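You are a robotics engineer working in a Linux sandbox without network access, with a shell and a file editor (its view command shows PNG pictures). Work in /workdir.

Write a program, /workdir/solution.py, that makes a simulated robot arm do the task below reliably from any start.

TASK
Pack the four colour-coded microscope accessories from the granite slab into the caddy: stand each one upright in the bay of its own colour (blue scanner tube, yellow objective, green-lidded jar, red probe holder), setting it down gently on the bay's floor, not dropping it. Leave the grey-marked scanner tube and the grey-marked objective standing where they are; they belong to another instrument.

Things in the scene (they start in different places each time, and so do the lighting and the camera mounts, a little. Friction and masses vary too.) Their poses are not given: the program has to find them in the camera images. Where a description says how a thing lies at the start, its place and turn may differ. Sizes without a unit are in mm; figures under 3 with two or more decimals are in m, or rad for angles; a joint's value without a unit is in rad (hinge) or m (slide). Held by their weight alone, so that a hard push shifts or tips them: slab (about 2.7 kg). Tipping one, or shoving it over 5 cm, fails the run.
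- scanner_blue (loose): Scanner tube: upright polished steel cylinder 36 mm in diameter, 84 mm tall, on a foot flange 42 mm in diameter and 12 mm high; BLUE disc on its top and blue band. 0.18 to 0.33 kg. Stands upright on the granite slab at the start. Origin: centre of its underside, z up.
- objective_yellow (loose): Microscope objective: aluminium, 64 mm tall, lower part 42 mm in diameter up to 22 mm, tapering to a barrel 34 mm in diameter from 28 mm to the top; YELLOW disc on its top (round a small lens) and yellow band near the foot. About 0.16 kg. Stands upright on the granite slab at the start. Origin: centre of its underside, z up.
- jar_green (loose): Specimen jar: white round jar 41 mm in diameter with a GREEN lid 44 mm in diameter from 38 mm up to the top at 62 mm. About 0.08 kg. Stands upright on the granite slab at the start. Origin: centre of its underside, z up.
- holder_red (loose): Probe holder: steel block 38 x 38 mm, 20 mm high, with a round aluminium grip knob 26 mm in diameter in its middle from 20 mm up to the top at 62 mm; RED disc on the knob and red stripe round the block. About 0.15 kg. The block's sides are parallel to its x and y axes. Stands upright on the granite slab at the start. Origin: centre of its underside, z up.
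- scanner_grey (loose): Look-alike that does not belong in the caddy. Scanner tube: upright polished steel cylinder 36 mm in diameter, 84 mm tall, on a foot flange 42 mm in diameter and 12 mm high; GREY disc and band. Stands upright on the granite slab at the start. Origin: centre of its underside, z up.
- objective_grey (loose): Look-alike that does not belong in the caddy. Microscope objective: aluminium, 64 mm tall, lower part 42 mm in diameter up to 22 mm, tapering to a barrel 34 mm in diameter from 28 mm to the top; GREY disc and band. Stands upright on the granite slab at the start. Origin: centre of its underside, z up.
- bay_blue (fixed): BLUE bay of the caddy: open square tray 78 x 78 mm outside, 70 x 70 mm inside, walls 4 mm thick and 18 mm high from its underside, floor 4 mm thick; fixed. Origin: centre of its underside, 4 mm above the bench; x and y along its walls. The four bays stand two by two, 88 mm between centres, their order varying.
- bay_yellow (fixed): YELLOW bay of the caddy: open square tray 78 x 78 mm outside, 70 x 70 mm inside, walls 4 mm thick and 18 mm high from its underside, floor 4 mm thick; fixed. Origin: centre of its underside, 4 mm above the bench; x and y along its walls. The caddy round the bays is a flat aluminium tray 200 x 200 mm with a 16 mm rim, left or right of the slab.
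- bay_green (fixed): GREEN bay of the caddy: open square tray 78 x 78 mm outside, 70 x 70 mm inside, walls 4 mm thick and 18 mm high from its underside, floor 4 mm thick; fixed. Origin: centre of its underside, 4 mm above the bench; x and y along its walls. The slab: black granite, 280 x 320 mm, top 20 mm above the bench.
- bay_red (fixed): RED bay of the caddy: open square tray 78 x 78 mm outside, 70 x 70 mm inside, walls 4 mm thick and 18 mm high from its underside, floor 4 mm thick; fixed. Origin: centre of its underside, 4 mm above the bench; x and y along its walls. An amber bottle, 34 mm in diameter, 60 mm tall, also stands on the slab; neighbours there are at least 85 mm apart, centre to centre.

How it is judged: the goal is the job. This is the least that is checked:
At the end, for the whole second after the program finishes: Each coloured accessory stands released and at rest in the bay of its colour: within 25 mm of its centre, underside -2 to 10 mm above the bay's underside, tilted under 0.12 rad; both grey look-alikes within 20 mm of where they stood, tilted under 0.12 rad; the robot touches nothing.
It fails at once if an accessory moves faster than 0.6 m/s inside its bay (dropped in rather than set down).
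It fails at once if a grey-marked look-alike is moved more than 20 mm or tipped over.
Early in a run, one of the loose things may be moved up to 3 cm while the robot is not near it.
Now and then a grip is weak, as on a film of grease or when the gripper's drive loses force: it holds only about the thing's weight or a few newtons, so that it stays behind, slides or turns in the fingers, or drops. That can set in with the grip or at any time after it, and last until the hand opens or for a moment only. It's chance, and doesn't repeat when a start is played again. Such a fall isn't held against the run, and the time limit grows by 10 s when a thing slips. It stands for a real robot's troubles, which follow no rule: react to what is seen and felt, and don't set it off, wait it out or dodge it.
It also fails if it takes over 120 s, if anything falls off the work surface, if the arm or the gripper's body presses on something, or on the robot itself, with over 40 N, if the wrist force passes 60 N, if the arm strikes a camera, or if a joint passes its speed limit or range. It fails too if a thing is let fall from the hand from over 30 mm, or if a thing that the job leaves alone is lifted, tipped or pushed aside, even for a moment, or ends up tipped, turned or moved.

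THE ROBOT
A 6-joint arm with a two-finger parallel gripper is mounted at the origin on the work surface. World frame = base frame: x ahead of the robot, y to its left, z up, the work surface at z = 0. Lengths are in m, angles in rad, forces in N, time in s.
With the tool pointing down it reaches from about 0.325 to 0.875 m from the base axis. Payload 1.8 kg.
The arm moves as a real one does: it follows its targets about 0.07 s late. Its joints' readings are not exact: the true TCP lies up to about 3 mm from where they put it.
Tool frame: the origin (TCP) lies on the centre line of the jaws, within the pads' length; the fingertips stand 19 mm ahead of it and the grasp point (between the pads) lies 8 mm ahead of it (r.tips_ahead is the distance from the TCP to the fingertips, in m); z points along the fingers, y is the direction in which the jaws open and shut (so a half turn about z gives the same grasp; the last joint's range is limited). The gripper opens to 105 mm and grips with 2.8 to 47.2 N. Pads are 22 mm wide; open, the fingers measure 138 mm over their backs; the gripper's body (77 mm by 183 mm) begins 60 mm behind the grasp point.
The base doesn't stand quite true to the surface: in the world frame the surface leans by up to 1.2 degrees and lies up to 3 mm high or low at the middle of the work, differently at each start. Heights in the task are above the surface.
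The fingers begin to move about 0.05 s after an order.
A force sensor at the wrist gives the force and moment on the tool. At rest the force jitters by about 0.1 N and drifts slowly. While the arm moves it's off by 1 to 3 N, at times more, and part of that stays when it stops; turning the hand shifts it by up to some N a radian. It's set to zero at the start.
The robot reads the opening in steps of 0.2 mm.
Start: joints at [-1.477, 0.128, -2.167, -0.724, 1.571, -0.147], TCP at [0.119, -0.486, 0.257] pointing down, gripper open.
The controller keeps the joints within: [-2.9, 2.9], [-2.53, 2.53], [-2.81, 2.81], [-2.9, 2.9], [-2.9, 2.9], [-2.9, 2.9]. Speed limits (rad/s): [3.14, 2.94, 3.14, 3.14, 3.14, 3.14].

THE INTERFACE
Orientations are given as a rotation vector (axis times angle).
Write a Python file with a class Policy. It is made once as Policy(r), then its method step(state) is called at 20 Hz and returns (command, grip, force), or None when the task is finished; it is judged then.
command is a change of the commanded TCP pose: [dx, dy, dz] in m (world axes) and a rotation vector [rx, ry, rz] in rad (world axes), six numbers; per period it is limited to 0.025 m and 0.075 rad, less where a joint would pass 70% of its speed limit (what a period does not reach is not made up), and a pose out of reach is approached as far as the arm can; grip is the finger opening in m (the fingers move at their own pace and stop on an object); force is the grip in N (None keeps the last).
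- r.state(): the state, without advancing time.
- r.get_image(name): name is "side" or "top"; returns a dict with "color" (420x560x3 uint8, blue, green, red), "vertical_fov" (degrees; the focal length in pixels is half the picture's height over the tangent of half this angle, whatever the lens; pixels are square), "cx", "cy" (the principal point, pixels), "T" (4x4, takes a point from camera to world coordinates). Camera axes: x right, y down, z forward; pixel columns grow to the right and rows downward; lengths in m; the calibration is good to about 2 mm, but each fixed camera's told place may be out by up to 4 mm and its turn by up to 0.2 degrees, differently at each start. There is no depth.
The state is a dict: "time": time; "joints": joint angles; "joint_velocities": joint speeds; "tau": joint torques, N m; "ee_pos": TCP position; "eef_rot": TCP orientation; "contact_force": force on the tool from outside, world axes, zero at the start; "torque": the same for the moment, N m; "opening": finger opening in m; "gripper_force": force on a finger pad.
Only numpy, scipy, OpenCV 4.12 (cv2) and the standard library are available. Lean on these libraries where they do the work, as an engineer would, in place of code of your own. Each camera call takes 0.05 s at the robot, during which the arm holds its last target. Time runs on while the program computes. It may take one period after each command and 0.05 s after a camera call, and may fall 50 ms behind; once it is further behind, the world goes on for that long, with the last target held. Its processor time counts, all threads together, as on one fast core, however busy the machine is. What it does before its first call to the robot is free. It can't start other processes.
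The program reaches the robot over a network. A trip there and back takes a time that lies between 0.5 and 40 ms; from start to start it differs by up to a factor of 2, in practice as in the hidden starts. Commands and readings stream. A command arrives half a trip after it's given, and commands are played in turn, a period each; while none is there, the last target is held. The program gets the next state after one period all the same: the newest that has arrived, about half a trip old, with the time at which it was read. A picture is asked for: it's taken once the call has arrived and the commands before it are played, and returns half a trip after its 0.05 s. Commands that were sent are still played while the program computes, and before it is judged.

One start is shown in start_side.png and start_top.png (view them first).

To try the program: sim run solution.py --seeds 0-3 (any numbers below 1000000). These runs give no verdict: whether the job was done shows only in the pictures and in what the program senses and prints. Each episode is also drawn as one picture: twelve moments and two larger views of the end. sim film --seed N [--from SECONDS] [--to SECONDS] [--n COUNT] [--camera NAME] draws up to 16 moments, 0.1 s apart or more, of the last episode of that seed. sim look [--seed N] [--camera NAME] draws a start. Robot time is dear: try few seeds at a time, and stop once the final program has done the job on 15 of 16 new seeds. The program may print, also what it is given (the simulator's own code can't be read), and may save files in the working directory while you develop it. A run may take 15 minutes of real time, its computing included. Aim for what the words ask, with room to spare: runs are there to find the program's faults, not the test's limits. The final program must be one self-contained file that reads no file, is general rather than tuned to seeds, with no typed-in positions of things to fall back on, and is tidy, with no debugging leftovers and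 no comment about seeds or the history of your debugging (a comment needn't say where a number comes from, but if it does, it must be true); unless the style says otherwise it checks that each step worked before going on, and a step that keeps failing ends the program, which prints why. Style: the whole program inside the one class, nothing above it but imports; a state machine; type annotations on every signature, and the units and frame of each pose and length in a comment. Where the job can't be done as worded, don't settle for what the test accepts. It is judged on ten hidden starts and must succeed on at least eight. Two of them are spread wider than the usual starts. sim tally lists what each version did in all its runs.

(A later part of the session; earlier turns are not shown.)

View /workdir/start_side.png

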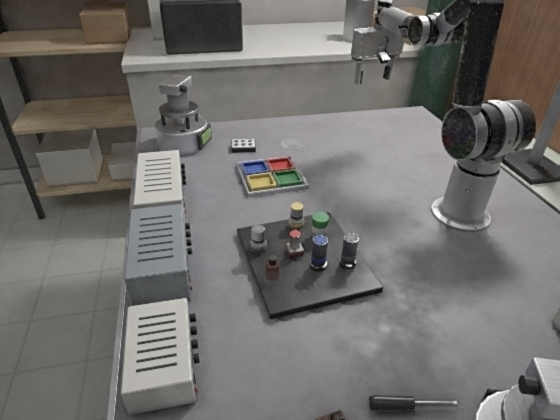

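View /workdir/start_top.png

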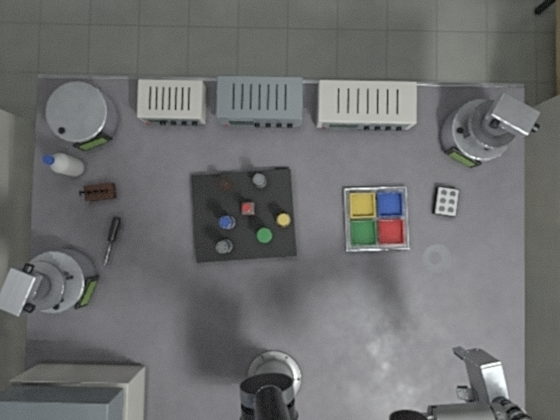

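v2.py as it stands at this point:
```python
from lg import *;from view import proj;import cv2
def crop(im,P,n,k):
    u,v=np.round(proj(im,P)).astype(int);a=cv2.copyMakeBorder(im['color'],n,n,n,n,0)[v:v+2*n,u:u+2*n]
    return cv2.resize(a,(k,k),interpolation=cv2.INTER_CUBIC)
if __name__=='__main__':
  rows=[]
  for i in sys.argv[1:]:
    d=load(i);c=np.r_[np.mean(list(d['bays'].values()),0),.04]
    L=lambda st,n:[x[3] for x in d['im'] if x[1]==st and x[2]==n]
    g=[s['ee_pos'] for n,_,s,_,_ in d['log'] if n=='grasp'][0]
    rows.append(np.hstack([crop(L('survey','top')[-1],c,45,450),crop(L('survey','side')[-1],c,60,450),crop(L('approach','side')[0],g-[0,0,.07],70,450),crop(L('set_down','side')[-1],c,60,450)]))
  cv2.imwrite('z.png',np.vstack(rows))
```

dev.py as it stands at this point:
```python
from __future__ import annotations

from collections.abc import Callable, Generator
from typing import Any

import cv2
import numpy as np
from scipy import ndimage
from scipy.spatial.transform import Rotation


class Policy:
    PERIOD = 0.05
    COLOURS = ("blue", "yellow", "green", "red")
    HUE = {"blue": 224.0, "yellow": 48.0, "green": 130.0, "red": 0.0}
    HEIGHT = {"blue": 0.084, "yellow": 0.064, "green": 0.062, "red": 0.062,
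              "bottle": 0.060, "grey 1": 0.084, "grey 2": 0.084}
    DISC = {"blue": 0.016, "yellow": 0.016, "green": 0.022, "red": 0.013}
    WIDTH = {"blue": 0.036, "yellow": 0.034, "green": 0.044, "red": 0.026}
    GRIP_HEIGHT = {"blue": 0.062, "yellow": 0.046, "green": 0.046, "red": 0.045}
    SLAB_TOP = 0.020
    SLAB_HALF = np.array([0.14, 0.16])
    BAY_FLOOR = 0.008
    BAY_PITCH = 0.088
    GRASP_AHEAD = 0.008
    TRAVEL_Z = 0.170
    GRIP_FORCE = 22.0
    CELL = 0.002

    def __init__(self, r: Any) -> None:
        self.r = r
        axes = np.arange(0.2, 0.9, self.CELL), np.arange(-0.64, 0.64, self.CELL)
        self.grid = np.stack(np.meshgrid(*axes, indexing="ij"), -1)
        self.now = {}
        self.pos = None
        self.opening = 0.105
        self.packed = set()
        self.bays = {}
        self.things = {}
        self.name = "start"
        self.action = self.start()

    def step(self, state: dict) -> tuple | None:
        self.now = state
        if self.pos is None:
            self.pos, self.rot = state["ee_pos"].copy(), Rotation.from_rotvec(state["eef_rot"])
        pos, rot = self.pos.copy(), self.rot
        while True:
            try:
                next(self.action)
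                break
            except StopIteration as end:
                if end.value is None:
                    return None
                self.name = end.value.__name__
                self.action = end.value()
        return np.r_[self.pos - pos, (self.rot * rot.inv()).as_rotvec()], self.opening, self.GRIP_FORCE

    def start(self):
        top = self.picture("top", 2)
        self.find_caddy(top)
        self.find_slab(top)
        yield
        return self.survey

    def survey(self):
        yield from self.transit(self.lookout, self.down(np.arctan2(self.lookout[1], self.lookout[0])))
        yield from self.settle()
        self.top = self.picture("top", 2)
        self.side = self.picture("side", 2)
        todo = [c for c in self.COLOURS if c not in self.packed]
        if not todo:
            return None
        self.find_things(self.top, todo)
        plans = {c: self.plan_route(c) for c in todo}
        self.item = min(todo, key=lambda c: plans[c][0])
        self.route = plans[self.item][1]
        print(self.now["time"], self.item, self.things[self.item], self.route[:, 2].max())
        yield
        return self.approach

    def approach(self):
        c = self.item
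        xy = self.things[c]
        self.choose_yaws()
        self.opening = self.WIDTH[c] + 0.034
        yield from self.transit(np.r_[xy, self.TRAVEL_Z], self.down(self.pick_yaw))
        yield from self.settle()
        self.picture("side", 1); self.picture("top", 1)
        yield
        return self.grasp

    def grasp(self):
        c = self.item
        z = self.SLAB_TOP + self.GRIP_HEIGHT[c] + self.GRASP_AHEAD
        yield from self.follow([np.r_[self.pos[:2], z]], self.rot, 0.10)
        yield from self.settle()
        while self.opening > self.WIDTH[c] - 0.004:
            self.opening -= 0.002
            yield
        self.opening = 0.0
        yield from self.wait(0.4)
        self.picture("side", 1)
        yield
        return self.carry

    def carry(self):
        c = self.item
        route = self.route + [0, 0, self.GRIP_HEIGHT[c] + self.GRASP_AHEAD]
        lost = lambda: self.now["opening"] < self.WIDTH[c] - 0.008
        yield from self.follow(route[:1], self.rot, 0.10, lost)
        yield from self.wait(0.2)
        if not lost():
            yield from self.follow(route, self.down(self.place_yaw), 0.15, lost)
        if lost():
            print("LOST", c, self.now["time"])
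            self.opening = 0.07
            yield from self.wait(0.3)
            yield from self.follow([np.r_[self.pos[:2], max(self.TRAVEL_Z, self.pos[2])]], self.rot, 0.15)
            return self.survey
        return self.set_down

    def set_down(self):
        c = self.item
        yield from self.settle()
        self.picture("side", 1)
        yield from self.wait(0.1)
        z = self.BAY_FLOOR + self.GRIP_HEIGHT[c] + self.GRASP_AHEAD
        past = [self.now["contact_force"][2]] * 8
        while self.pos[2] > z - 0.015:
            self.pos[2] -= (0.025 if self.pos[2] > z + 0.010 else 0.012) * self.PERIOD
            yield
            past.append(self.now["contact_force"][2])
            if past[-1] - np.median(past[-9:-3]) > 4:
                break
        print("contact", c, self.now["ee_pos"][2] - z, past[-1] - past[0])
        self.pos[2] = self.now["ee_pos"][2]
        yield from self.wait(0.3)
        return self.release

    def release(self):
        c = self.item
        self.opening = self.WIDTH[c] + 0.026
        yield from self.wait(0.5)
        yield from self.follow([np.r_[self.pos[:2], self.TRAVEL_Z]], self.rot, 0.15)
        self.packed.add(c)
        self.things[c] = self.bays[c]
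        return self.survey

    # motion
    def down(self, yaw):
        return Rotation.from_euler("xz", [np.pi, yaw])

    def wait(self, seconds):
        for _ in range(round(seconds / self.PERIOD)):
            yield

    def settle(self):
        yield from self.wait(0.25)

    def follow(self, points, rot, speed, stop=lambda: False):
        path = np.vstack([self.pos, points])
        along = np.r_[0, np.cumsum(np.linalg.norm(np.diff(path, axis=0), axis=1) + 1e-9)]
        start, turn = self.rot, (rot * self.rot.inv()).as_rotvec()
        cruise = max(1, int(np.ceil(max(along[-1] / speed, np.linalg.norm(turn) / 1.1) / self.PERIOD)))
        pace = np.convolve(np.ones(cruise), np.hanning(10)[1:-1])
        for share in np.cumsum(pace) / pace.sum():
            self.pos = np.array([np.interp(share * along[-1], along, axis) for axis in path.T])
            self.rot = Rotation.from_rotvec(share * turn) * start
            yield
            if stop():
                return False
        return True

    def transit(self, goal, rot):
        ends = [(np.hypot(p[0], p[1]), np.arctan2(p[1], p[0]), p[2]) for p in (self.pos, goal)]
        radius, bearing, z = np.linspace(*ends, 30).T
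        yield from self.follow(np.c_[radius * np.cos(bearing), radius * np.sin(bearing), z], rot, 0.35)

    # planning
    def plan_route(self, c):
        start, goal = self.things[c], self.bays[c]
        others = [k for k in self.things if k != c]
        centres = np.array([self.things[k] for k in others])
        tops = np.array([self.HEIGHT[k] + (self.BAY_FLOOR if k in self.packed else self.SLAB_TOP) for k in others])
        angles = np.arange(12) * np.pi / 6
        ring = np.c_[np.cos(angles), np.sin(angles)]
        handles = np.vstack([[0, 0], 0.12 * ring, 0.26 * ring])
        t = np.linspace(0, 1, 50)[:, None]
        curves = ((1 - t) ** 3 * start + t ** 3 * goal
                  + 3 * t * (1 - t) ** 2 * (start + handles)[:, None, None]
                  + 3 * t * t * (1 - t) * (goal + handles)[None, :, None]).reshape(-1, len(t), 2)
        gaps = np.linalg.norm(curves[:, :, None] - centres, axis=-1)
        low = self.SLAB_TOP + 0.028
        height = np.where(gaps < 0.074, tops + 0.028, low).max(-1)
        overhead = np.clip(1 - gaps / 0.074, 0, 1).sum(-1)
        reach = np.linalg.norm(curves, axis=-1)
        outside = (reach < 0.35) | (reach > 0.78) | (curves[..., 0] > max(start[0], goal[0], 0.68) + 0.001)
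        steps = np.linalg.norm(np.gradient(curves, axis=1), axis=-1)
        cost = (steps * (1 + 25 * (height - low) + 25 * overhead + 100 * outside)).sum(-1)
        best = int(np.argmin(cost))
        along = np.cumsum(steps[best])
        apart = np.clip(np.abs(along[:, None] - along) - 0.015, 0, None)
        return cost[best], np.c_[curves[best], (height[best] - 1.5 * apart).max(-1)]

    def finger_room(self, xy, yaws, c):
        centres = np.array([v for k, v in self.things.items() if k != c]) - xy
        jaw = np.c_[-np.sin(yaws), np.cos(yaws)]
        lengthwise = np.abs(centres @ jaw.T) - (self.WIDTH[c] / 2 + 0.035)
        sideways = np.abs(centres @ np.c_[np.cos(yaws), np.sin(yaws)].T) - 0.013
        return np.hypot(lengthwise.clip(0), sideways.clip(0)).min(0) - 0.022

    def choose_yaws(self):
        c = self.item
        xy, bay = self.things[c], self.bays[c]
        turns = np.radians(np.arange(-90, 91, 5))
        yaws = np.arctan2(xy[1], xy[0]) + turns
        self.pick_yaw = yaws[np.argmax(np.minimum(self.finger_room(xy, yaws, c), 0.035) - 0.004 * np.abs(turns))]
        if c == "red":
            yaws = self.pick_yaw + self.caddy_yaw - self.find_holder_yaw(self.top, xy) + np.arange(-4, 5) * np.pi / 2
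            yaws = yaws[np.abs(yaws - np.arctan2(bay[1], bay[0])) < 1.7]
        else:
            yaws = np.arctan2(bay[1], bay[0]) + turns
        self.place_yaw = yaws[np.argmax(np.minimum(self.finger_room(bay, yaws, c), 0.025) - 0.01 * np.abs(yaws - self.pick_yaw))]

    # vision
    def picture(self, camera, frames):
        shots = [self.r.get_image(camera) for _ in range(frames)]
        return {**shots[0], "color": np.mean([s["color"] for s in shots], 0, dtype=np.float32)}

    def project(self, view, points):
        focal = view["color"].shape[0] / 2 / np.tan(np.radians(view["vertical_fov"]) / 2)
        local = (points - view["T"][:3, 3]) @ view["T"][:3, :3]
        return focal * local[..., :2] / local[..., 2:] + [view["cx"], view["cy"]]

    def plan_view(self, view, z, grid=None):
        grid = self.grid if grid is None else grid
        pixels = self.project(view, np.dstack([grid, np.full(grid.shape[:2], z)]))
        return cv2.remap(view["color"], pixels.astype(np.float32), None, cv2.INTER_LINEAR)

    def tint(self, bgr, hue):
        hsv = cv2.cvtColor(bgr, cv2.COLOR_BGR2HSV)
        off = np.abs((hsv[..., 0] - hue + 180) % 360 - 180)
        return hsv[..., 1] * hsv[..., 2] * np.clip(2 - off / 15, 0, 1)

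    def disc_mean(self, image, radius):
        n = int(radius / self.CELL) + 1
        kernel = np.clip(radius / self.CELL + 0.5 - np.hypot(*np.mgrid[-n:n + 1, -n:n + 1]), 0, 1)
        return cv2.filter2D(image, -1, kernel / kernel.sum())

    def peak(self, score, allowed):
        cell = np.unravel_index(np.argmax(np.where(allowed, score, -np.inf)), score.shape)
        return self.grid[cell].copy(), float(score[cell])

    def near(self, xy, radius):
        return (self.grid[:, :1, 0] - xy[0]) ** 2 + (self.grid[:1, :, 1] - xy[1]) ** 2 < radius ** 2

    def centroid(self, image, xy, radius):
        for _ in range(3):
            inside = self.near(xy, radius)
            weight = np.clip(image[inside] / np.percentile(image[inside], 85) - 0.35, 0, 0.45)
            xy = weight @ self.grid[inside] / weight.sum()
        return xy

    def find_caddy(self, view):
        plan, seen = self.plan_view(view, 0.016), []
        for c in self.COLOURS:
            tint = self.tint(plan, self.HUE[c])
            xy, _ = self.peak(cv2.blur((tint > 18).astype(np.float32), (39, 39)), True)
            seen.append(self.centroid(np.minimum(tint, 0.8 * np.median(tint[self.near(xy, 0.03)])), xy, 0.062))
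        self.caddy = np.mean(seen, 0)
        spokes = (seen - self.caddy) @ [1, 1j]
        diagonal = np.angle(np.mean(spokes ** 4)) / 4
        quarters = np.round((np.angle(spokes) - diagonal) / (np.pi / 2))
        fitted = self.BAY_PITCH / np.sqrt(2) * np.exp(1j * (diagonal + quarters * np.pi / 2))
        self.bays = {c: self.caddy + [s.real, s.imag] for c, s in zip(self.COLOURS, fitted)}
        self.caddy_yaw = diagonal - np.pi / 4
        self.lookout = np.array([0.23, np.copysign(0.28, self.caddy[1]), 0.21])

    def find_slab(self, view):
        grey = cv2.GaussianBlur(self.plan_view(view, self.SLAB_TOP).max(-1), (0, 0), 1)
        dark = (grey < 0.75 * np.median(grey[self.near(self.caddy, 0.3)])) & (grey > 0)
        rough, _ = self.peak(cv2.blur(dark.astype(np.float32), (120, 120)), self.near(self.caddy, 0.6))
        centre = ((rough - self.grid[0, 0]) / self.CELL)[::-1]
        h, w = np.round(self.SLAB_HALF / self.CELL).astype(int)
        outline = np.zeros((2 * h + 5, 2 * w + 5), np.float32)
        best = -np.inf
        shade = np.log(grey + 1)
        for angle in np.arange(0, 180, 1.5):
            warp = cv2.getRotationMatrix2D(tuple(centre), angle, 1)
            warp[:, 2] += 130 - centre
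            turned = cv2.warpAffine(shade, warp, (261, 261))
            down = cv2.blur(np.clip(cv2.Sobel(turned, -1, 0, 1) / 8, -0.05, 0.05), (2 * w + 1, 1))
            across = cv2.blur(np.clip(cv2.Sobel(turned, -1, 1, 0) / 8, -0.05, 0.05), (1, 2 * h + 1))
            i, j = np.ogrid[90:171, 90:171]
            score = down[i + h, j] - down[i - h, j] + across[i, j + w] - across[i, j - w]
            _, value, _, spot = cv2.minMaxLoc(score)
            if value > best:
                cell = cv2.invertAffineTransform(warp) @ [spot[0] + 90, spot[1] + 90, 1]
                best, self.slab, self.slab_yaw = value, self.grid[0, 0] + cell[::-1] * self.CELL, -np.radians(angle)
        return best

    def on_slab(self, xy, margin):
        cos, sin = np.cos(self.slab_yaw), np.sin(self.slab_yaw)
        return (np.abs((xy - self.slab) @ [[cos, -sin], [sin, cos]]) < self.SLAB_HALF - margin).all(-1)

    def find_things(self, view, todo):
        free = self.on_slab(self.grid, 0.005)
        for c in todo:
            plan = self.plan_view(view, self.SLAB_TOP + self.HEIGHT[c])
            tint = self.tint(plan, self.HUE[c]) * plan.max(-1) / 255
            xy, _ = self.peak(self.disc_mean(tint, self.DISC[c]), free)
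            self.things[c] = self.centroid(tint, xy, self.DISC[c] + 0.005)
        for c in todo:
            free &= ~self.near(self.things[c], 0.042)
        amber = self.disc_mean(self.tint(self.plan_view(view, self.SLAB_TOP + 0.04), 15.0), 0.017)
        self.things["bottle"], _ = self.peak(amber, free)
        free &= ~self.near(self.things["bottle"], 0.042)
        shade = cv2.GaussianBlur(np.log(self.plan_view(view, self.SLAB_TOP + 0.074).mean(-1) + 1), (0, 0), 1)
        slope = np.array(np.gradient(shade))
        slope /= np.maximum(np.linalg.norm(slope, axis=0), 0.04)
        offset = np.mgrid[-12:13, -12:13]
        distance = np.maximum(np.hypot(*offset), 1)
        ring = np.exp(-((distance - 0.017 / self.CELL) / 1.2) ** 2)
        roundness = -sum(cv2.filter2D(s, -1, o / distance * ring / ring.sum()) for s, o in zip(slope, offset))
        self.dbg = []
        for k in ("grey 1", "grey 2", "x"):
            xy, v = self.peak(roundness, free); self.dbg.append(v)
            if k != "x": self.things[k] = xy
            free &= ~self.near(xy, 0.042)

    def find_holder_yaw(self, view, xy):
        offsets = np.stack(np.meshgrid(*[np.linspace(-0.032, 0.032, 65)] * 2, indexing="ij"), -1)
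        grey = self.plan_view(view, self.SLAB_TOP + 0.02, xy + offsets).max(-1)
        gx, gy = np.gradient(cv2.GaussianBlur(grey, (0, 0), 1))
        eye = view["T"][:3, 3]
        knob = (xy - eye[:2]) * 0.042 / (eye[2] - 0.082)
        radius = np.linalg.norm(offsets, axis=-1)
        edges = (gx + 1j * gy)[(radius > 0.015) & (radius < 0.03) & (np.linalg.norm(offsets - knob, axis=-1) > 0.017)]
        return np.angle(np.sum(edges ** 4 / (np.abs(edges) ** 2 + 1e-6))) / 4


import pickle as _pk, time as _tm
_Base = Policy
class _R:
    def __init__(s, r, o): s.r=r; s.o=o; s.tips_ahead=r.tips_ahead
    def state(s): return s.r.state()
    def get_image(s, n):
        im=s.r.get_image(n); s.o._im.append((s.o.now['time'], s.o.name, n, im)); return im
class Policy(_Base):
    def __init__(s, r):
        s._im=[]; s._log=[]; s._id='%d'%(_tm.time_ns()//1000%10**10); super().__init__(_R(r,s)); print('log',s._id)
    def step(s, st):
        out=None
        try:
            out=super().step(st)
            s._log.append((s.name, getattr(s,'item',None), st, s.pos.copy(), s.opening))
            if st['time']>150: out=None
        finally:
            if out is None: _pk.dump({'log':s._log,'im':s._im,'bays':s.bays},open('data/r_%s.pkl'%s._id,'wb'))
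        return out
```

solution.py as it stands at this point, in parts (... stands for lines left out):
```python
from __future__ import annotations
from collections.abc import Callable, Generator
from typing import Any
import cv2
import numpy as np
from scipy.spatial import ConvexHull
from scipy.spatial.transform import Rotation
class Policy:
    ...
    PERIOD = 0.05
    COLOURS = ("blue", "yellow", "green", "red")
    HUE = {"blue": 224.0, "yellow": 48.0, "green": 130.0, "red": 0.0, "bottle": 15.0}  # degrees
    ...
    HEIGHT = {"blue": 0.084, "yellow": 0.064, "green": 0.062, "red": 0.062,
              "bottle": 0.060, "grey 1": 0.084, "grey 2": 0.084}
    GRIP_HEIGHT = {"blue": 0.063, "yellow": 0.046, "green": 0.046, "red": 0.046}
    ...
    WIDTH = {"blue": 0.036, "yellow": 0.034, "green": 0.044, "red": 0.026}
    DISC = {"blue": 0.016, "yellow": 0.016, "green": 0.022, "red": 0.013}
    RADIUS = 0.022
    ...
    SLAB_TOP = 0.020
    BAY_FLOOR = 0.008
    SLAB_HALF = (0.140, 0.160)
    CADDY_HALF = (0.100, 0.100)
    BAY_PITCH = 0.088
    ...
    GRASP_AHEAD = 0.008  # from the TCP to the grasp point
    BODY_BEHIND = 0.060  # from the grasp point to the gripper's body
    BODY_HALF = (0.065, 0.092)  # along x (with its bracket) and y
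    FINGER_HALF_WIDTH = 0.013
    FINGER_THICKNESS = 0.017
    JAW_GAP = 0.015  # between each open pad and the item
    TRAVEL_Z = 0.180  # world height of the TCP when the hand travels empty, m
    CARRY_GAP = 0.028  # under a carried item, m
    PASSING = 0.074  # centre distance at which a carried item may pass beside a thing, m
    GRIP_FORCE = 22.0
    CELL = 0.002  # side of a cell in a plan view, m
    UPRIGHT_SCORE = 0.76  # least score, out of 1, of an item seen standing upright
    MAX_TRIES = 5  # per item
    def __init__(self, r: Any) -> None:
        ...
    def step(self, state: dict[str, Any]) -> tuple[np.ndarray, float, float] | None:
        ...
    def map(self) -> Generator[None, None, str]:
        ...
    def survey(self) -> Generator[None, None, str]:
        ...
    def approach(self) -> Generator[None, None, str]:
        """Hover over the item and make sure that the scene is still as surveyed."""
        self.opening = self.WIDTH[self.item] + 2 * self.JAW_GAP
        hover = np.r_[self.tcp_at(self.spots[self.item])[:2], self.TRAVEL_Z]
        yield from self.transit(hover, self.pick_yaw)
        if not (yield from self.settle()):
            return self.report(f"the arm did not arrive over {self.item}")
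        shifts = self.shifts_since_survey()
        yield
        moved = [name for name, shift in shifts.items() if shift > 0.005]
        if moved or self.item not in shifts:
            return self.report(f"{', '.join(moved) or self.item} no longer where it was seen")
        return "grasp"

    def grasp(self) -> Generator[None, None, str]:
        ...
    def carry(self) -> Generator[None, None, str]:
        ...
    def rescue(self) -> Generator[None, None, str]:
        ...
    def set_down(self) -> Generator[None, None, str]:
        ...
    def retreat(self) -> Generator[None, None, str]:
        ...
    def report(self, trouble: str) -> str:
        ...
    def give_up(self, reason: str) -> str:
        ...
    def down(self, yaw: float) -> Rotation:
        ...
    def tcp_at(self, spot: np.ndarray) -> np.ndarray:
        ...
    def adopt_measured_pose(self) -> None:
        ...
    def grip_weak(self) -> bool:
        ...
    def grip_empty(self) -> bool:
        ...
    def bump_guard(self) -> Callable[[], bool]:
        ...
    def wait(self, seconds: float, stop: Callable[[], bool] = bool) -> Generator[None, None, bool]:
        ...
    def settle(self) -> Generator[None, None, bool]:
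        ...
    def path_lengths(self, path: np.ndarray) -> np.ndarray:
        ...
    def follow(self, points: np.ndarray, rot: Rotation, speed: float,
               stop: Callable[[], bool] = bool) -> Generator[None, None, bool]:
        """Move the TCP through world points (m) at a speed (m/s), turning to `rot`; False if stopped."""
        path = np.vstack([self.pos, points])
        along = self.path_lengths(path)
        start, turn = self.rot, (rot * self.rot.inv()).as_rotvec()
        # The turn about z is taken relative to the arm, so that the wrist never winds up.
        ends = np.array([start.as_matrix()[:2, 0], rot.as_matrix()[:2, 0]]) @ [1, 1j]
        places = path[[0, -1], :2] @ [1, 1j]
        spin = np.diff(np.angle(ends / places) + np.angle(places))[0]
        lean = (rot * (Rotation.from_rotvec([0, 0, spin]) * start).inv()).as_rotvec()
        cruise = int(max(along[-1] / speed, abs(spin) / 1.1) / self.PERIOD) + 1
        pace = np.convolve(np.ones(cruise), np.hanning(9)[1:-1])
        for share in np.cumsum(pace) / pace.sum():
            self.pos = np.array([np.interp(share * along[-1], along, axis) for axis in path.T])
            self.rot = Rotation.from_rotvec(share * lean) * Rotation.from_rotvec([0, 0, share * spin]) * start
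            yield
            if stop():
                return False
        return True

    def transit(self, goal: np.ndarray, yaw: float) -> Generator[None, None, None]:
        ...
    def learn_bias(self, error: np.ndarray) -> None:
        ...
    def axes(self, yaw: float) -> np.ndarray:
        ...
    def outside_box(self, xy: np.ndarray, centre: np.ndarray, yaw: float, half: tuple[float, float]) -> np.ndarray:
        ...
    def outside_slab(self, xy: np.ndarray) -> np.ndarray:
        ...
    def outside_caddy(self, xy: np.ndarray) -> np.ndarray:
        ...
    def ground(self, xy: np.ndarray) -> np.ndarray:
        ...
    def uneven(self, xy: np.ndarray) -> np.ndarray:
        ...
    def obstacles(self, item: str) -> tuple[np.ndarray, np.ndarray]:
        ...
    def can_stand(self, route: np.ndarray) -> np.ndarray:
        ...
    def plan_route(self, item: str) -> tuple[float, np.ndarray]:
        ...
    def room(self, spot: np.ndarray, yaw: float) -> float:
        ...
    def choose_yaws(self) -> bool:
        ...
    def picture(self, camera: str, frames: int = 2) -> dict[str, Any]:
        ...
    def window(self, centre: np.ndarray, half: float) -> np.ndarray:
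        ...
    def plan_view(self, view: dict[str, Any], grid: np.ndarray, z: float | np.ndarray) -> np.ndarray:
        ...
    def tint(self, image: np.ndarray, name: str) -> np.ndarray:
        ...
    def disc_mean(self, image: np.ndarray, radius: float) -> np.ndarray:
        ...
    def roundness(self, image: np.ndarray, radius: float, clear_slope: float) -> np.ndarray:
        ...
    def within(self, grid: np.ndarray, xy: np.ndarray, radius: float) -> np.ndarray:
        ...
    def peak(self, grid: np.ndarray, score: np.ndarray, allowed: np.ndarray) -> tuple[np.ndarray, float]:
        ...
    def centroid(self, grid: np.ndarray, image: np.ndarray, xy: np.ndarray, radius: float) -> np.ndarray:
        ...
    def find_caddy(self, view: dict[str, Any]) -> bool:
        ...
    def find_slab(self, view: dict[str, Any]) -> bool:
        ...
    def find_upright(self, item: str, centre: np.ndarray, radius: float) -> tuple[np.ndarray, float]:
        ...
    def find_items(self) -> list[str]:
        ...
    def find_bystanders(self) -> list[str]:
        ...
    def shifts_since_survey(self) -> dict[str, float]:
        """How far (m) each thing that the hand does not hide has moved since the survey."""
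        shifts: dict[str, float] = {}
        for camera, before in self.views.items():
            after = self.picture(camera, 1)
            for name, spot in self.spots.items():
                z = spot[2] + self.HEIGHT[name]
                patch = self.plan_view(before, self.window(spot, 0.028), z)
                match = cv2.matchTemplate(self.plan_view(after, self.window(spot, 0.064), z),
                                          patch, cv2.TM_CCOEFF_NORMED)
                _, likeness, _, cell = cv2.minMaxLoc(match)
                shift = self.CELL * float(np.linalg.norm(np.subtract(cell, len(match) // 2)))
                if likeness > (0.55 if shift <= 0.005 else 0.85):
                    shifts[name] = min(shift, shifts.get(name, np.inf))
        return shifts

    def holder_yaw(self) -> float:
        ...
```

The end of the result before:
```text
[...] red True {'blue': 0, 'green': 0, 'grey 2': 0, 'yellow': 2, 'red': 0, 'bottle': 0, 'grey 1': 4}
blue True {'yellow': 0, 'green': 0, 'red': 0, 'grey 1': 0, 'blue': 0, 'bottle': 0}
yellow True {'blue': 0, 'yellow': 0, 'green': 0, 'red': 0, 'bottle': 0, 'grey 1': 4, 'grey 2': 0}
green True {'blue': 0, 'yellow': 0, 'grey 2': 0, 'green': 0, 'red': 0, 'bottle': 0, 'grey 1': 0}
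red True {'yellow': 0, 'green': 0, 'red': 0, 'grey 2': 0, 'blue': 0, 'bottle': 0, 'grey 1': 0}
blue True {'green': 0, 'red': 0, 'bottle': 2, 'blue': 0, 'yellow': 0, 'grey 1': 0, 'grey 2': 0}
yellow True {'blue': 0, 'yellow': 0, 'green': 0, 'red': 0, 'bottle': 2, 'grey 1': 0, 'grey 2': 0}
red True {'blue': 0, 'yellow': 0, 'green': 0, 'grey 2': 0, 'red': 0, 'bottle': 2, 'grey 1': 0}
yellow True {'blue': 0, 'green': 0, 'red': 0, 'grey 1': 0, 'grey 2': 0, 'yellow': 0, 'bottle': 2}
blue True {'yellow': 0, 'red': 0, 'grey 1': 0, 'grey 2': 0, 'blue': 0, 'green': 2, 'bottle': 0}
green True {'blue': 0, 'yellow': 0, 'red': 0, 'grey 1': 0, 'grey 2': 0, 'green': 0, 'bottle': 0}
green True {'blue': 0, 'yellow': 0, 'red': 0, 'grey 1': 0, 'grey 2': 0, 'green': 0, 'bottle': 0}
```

```bash
cd /workdir; python3 - <<'E'
s=open('solution.py').read()
s=s.replace("if shift > 0.005]\n","if shift > (0.005 if name == self.item else 0.009)]\n")
s=s.replace("start, turn = self.rot, (rot * self.rot.inv()).as_rotvec()","start = self.rot")
s=s.replace("(0.55 if shift <= 0.005 else 0.85)","(0.55 if shift < 0.005 else 0.85)")
open('solution.py','w').write(s)
E
cat > fault.txt <<'E'

_Logged = Policy
class Policy(_Logged):
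    def __init__(s, r):
        super().__init__(r); s._rng=np.random.default_rng(); s._done=set(); s._t0=None; s._prev=None
    def step(s, st):
        out=super().step(st)
        if out is None: return None
        t=st['time']
        if s.state!=s._prev and s.state=='retreat': _pk.dump({'log':s._log,'im':s._im,'bays':s.bays},open('data/r_%s.pkl'%s._id,'wb'))
        if s.state=='set_down' and s._prev=='carry': s._cap=3
        if getattr(s,'_cap',0):
            s._cap-=1
            if not s._cap and s.state=='set_down' and s._t0 is None: s.r.get_image('top')
        s._prev=s.state
        if s.state=='carry' and s.item not in s._done:
            s._done.add(s.item); s._t0=t+s._rng.uniform(0.6,4.0); s._d=s._rng.uniform(0.0,0.5); s._said=0
        if s._t0 is not None and s.state=='retreat': s._t0=None
        if s._t0 is not None and t>s._t0:
            if s._said==0: s._said=1; print('   INJECT weak',s.item,round(t,2),'delay %.2f'%s._d,st['ee_pos'].round(3))
            if s._t0+s._d<t<s._t0+s._d+0.3:
                if s._said==1: s._said=2; print('   INJECT drop',st['ee_pos'].round(3),'ground',s.ground(st['ee_pos'][:2]),'uneven',s.uneven(st['ee_pos'][:2]))
                return out[0],s.WIDTH[s.item]+0.003,2.8
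            return out[0],out[1],2.8
        return out
E
cat solution.py wrap.txt fault.txt > devf.py; sim run devf.py --seeds 10-13
```

```text
seed 10: ran (30.58 s, 0.61 s of it while the program computed)
  peaks (forces smoothed over 0.04 s; joint_speed as a share of its limit): {'wrist_N': 3.93, 'joint_speed': 0.3}
  printed:
    log 5197830960
       INJECT weak yellow 10.24 delay 0.41 [ 0.485 -0.216  0.105]
     10.3 s  the grip on yellow is failing
       INJECT drop [ 0.485 -0.225  0.089] ground 0.008 uneven True
     15.8 s  yellow packed, 3 mm from the centre of its bay
       INJECT weak blue 24.43 delay 0.16 [ 0.641 -0.054  0.12 ]
     24.5 s  the grip on blue is failing
       INJECT drop [ 0.641 -0.077  0.121] ground 0.0 uneven False
     25.1 s  blue slid out of the fingers
    Stopped: not seen standing upright: blue.
seed 11: ran (16.11 s, 0.62 s of it while the program computed)
  peaks (forces smoothed over 0.04 s; joint_speed as a share of its limit): {'wrist_N': 2.94, 'joint_speed': 0.27}
  printed:
    log 5197795008
       INJECT weak blue 10.54 delay 0.16 [ 0.547 -0.146  0.12 ]
     10.6 s  the grip on blue is failing
       INJECT drop [ 0.545 -0.166  0.122] ground 0.0 uneven True
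     11.2 s  blue slid out of the fingers
    Stopped: not seen standing upright: blue.
seed 12: ran (15.82 s, 0.65 s of it while the program computed)
  peaks (forces smoothed over 0.04 s; joint_speed as a share of its limit): {'wrist_N': 3.02, 'joint_speed': 0.35}
  printed:
    log 5197794969
       INJECT weak red 9.96 delay 0.22 [0.621 0.241 0.103]
     10.0 s  the grip on red is failing
       INJECT drop [0.624 0.264 0.102] ground 0.008 uneven True
     10.7 s  red slid out of the fingers
    Stopped: not seen standing upright: red.
seed 13: ran (56.11 s, 0.62 s of it while the program computed)
  peaks (forces smoothed over 0.04 s; joint_speed as a share of its limit): {'wrist_N': 10.56, 'joint_speed': 0.38}
  printed:
    log 5197795008
       INJECT weak green 10.2 delay 0.48 [0.542 0.136 0.105]
       INJECT drop [0.54  0.135 0.078] ground 0.008 uneven True
     14.5 s  green packed, 7 mm from the centre of its bay
       INJECT weak blue 22.37 delay 0.28 [ 0.389 -0.042  0.118]
     22.4 s  the grip on blue is failing
       INJECT drop [ 0.393 -0.018  0.111] ground 0.0 uneven True
     40.9 s  blue packed, 6 mm from the centre of its bay
       INJECT weak yellow 50.21 delay 0.22 [0.618 0.006 0.105]
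     50.3 s  the grip on yellow is failing
       INJECT drop [0.621 0.03  0.099] ground 0.0 uneven False
    Stopped: not seen standing upright: yellow.
seed 10 drawn, picture: /workdir/pics/film_16_10.png
seed 11 drawn, picture: /workdir/pics/film_16_11.png
seed 12 drawn, picture: /workdir/pics/film_16_12.png
seed 13 drawn, picture: /workdir/pics/film_16_13.png
4 run
```

```bash
cd /workdir; cat > v4.py <<'E'
from v2 import *
rows=[]
for i in sys.argv[1:]:
    d=load(i);c=[s['ee_pos'] for n,_,s,_,_ in d['log'] if n=='set_down'][-1]*[1,1,0]+[0,0,.03] if any(n=='set_down' for n,*_ in d['log']) else [s['ee_pos'] for n,_,s,_,_ in d['log'] if n=='rescue'][-1]*[1,1,0]
    L=lambda n:[x[3] for x in d['im'] if x[1]=='survey' and x[2]==n]
    rows.append(np.vstack([crop(L('top')[-1],c,70,480),crop(L('side')[-1],c,90,480)]))
cv2.imwrite('z.png',np.hstack(rows))
E
python3 v4.py 5197830960 5197794969 5197795008; python3 -c "
import cv2,numpy as np
cv2.imwrite('z2.png',np.vstack([cv2.imread('pics/film_16_%d.png'%i)[675:] for i in (11,13)]))"
```

View /workdir/z.png

View /workdir/z2.png

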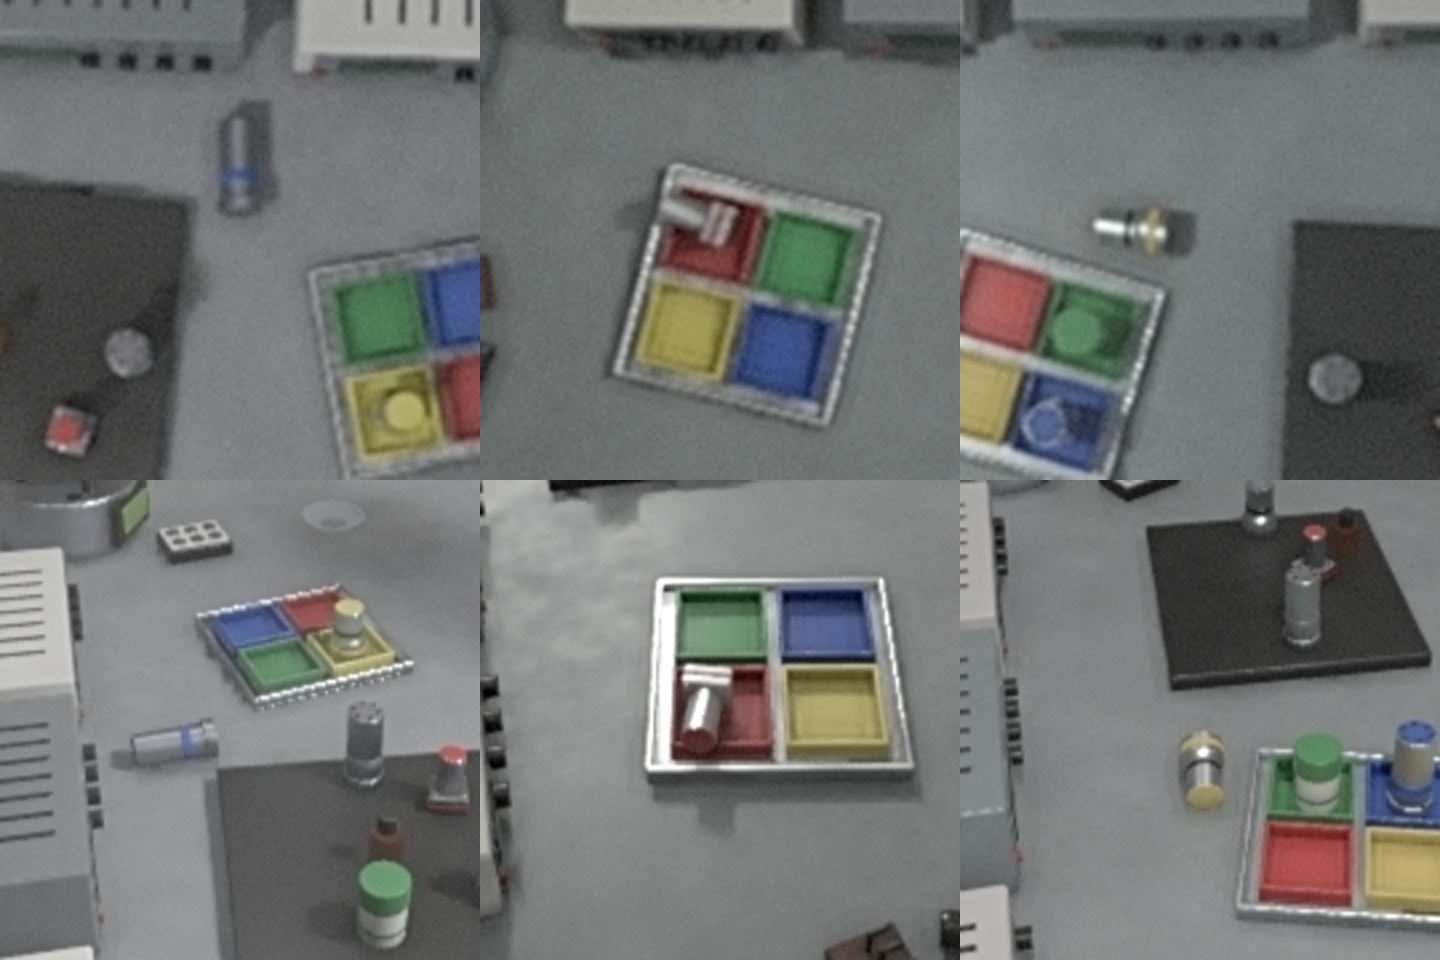

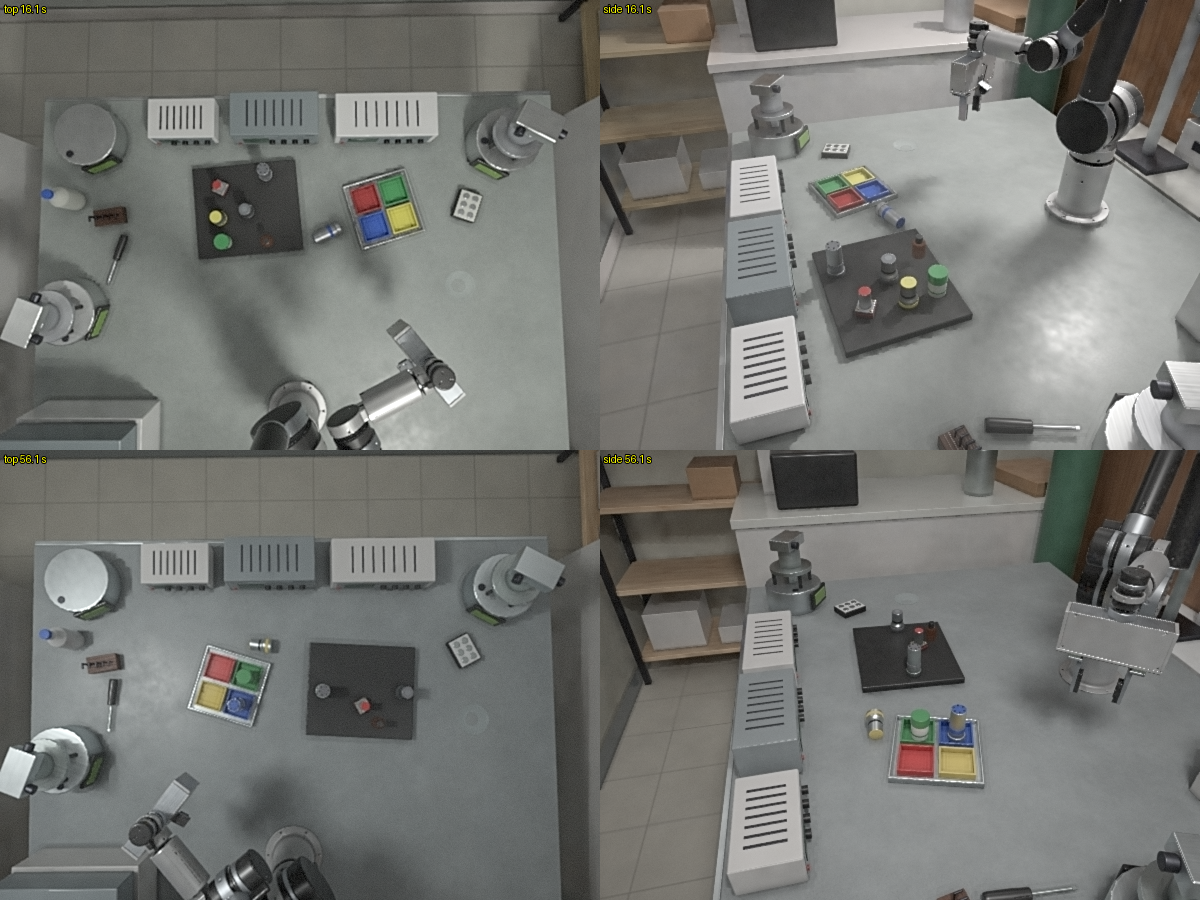

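```bash
cd /workdir; sed -i "s/s._id='%d'%(_tm.time_ns()\/\/1000%10\*\*10)/s._id='%d'%np.random.default_rng().integers(10**6)/" wrap.txt; cat > cap.txt <<'E'

_Logged = Policy
class Policy(_Logged):
    def set_down(s):
        if not s.slipped:
            yield from s.wait(0.3, s.grip_weak)
            if not s.grip_weak(): s.r.get_image('top')
        return (yield from super().set_down())
E
cat solution.py wrap.txt cap.txt > dev.py; sim run dev.py --seeds 20-31 | grep -v drawn
```

```text
seed 20: ran (79.89 s, 0.45 s of it while the program computed)
  peaks (forces smoothed over 0.04 s; joint_speed as a share of its limit): {'wrist_N': 9.95, 'joint_speed': 0.29}
  printed:
    log 217556
     16.2 s  green packed, 4 mm from the centre of its bay
     22.7 s  the grip on yellow is failing
     22.7 s  yellow slid out of the fingers
     42.1 s  yellow packed, 2 mm from the centre of its bay
     60.0 s  blue packed, 8 mm from the centre of its bay
     78.6 s  red packed, 4 mm from the centre of its bay
    Done: all four accessories stand in their bays.
seed 21: ran (68.33 s, 0.46 s of it while the program computed)
  peaks (forces smoothed over 0.04 s; joint_speed as a share of its limit): {'wrist_N': 10.26, 'joint_speed': 0.33}
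  printed:
    log 307889
     16.2 s  green packed, 8 mm from the centre of its bay
     32.0 s  blue packed, 3 mm from the centre of its bay
     48.7 s  red packed, 5 mm from the centre of its bay
     67.0 s  yellow packed, 0 mm from the centre of its bay
    Done: all four accessories stand in their bays.
seed 22: ran (68.71 s, 0.42 s of it while the program computed)
  peaks (forces smoothed over 0.04 s; joint_speed as a share of its limit): {'wrist_N': 10.46, 'joint_speed': 0.56}
  printed:
    log 516753
     15.7 s  red packed, 9 mm from the centre of its bay
     31.9 s  yellow packed, 3 mm from the centre of its bay
     48.5 s  blue packed, 1 mm from the centre of its bay
     67.4 s  green packed, 3 mm from the centre of its bay
    Done: all four accessories stand in their bays.
seed 23: ran (77.23 s, 0.51 s of it while the program computed)
  peaks (forces smoothed over 0.04 s; joint_speed as a share of its limit): {'wrist_N': 9.82, 'joint_speed': 0.35}
  printed:
    log 499509
      7.1 s  the grip on blue is failing
      7.2 s  blue slid out of the fingers
     25.2 s  blue packed, 7 mm from the centre of its bay
     42.2 s  red packed, 9 mm from the centre of its bay
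     59.2 s  green packed, 2 mm from the centre of its bay
     75.9 s  yellow packed, 2 mm from the centre of its bay
    Done: all four accessories stand in their bays.
seed 24: ran (65.48 s, 0.38 s of it while the program computed)
  peaks (forces smoothed over 0.04 s; joint_speed as a share of its limit): {'wrist_N': 11.1, 'joint_speed': 0.3}
  printed:
    log 710208
     15.0 s  yellow packed, 7 mm from the centre of its bay
     30.3 s  red packed, 8 mm from the centre of its bay
     46.8 s  green packed, 2 mm from the centre of its bay
     64.2 s  blue packed, 4 mm from the centre of its bay
    Done: all four accessories stand in their bays.
seed 25: ran (69.46 s, 0.37 s of it while the program computed)
  peaks (forces smoothed over 0.04 s; joint_speed as a share of its limit): {'wrist_N': 10.14, 'joint_speed': 0.51}
  printed:
    log 846377
     16.2 s  red packed, 1 mm from the centre of its bay
     33.8 s  green packed, 4 mm from the centre of its bay
     49.9 s  yellow packed, 4 mm from the centre of its bay
     68.1 s  blue packed, 6 mm from the centre of its bay
    Done: all four accessories stand in their bays.
seed 26: ran (67.72 s, 0.37 s of it while the program computed)
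  peaks (forces smoothed over 0.04 s; joint_speed as a share of its limit): {'wrist_N': 14.05, 'joint_speed': 0.34}
  printed:
    log 605884
     16.7 s  green packed, 6 mm from the centre of its bay
     32.7 s  red packed, 5 mm from the centre of its bay
     50.1 s  yellow packed, 2 mm from the centre of its bay
     66.4 s  blue packed, 3 mm from the centre of its bay
    Done: all four accessories stand in their bays.
seed 27: ran (67.59 s, 0.45 s of it while the program computed)
  peaks (forces smoothed over 0.04 s; joint_speed as a share of its limit): {'wrist_N': 13.57, 'joint_speed': 0.33}
  printed:
    log 47491
     16.2 s  blue packed, 6 mm from the centre of its bay
     32.6 s  yellow packed, 2 mm from the centre of its bay
     49.2 s  red packed, 3 mm from the centre of its bay
     66.2 s  green packed, 3 mm from the centre of its bay
    Done: all four accessories stand in their bays.
seed 28: ran (70.96 s, 0.39 s of it while the program computed)
  peaks (forces smoothed over 0.04 s; joint_speed as a share of its limit): {'wrist_N': 9.06, 'joint_speed': 0.31}
  printed:
    log 776429
     17.7 s  green packed, 2 mm from the centre of its bay
     33.8 s  red packed, 4 mm from the centre of its bay
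     50.1 s  blue packed, 7 mm from the centre of its bay
     69.6 s  yellow packed, 2 mm from the centre of its bay
    Done: all four accessories stand in their bays.
seed 29: ran (70.89 s, 0.47 s of it while the program computed)
  peaks (forces smoothed over 0.04 s; joint_speed as a share of its limit): {'wrist_N': 8.91, 'joint_speed': 0.34}
  printed:
    log 134784
     16.2 s  blue packed, 3 mm from the centre of its bay
     33.2 s  yellow packed, 5 mm from the centre of its bay
     51.7 s  red packed, 3 mm from the centre of its bay
     69.6 s  green packed, 6 mm from the centre of its bay
    Done: all four accessories stand in their bays.
seed 30: ran (18.47 s, 0.54 s of it while the program computed)
  peaks (forces smoothed over 0.04 s; joint_speed as a share of its limit): {'wrist_N': 10.46, 'joint_speed': 0.28}
  printed:
    log 212767
    Stopped: not seen standing upright: green.
seed 31: ran (82.43 s, 0.39 s of it while the program computed)
  peaks (forces smoothed over 0.04 s; joint_speed as a share of its limit): {'wrist_N': 13.19, 'joint_speed': 0.27}
  printed:
    log 345346
     16.3 s  yellow packed, 7 mm from the centre of its bay
     32.1 s  blue packed, 6 mm from the centre of its bay
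     47.8 s  red packed, 3 mm from the centre of its bay
     55.0 s  the grip on green is failing
     81.1 s  green packed, 3 mm from the centre of its bay
    Done: all four accessories stand in their bays.
12 run
```

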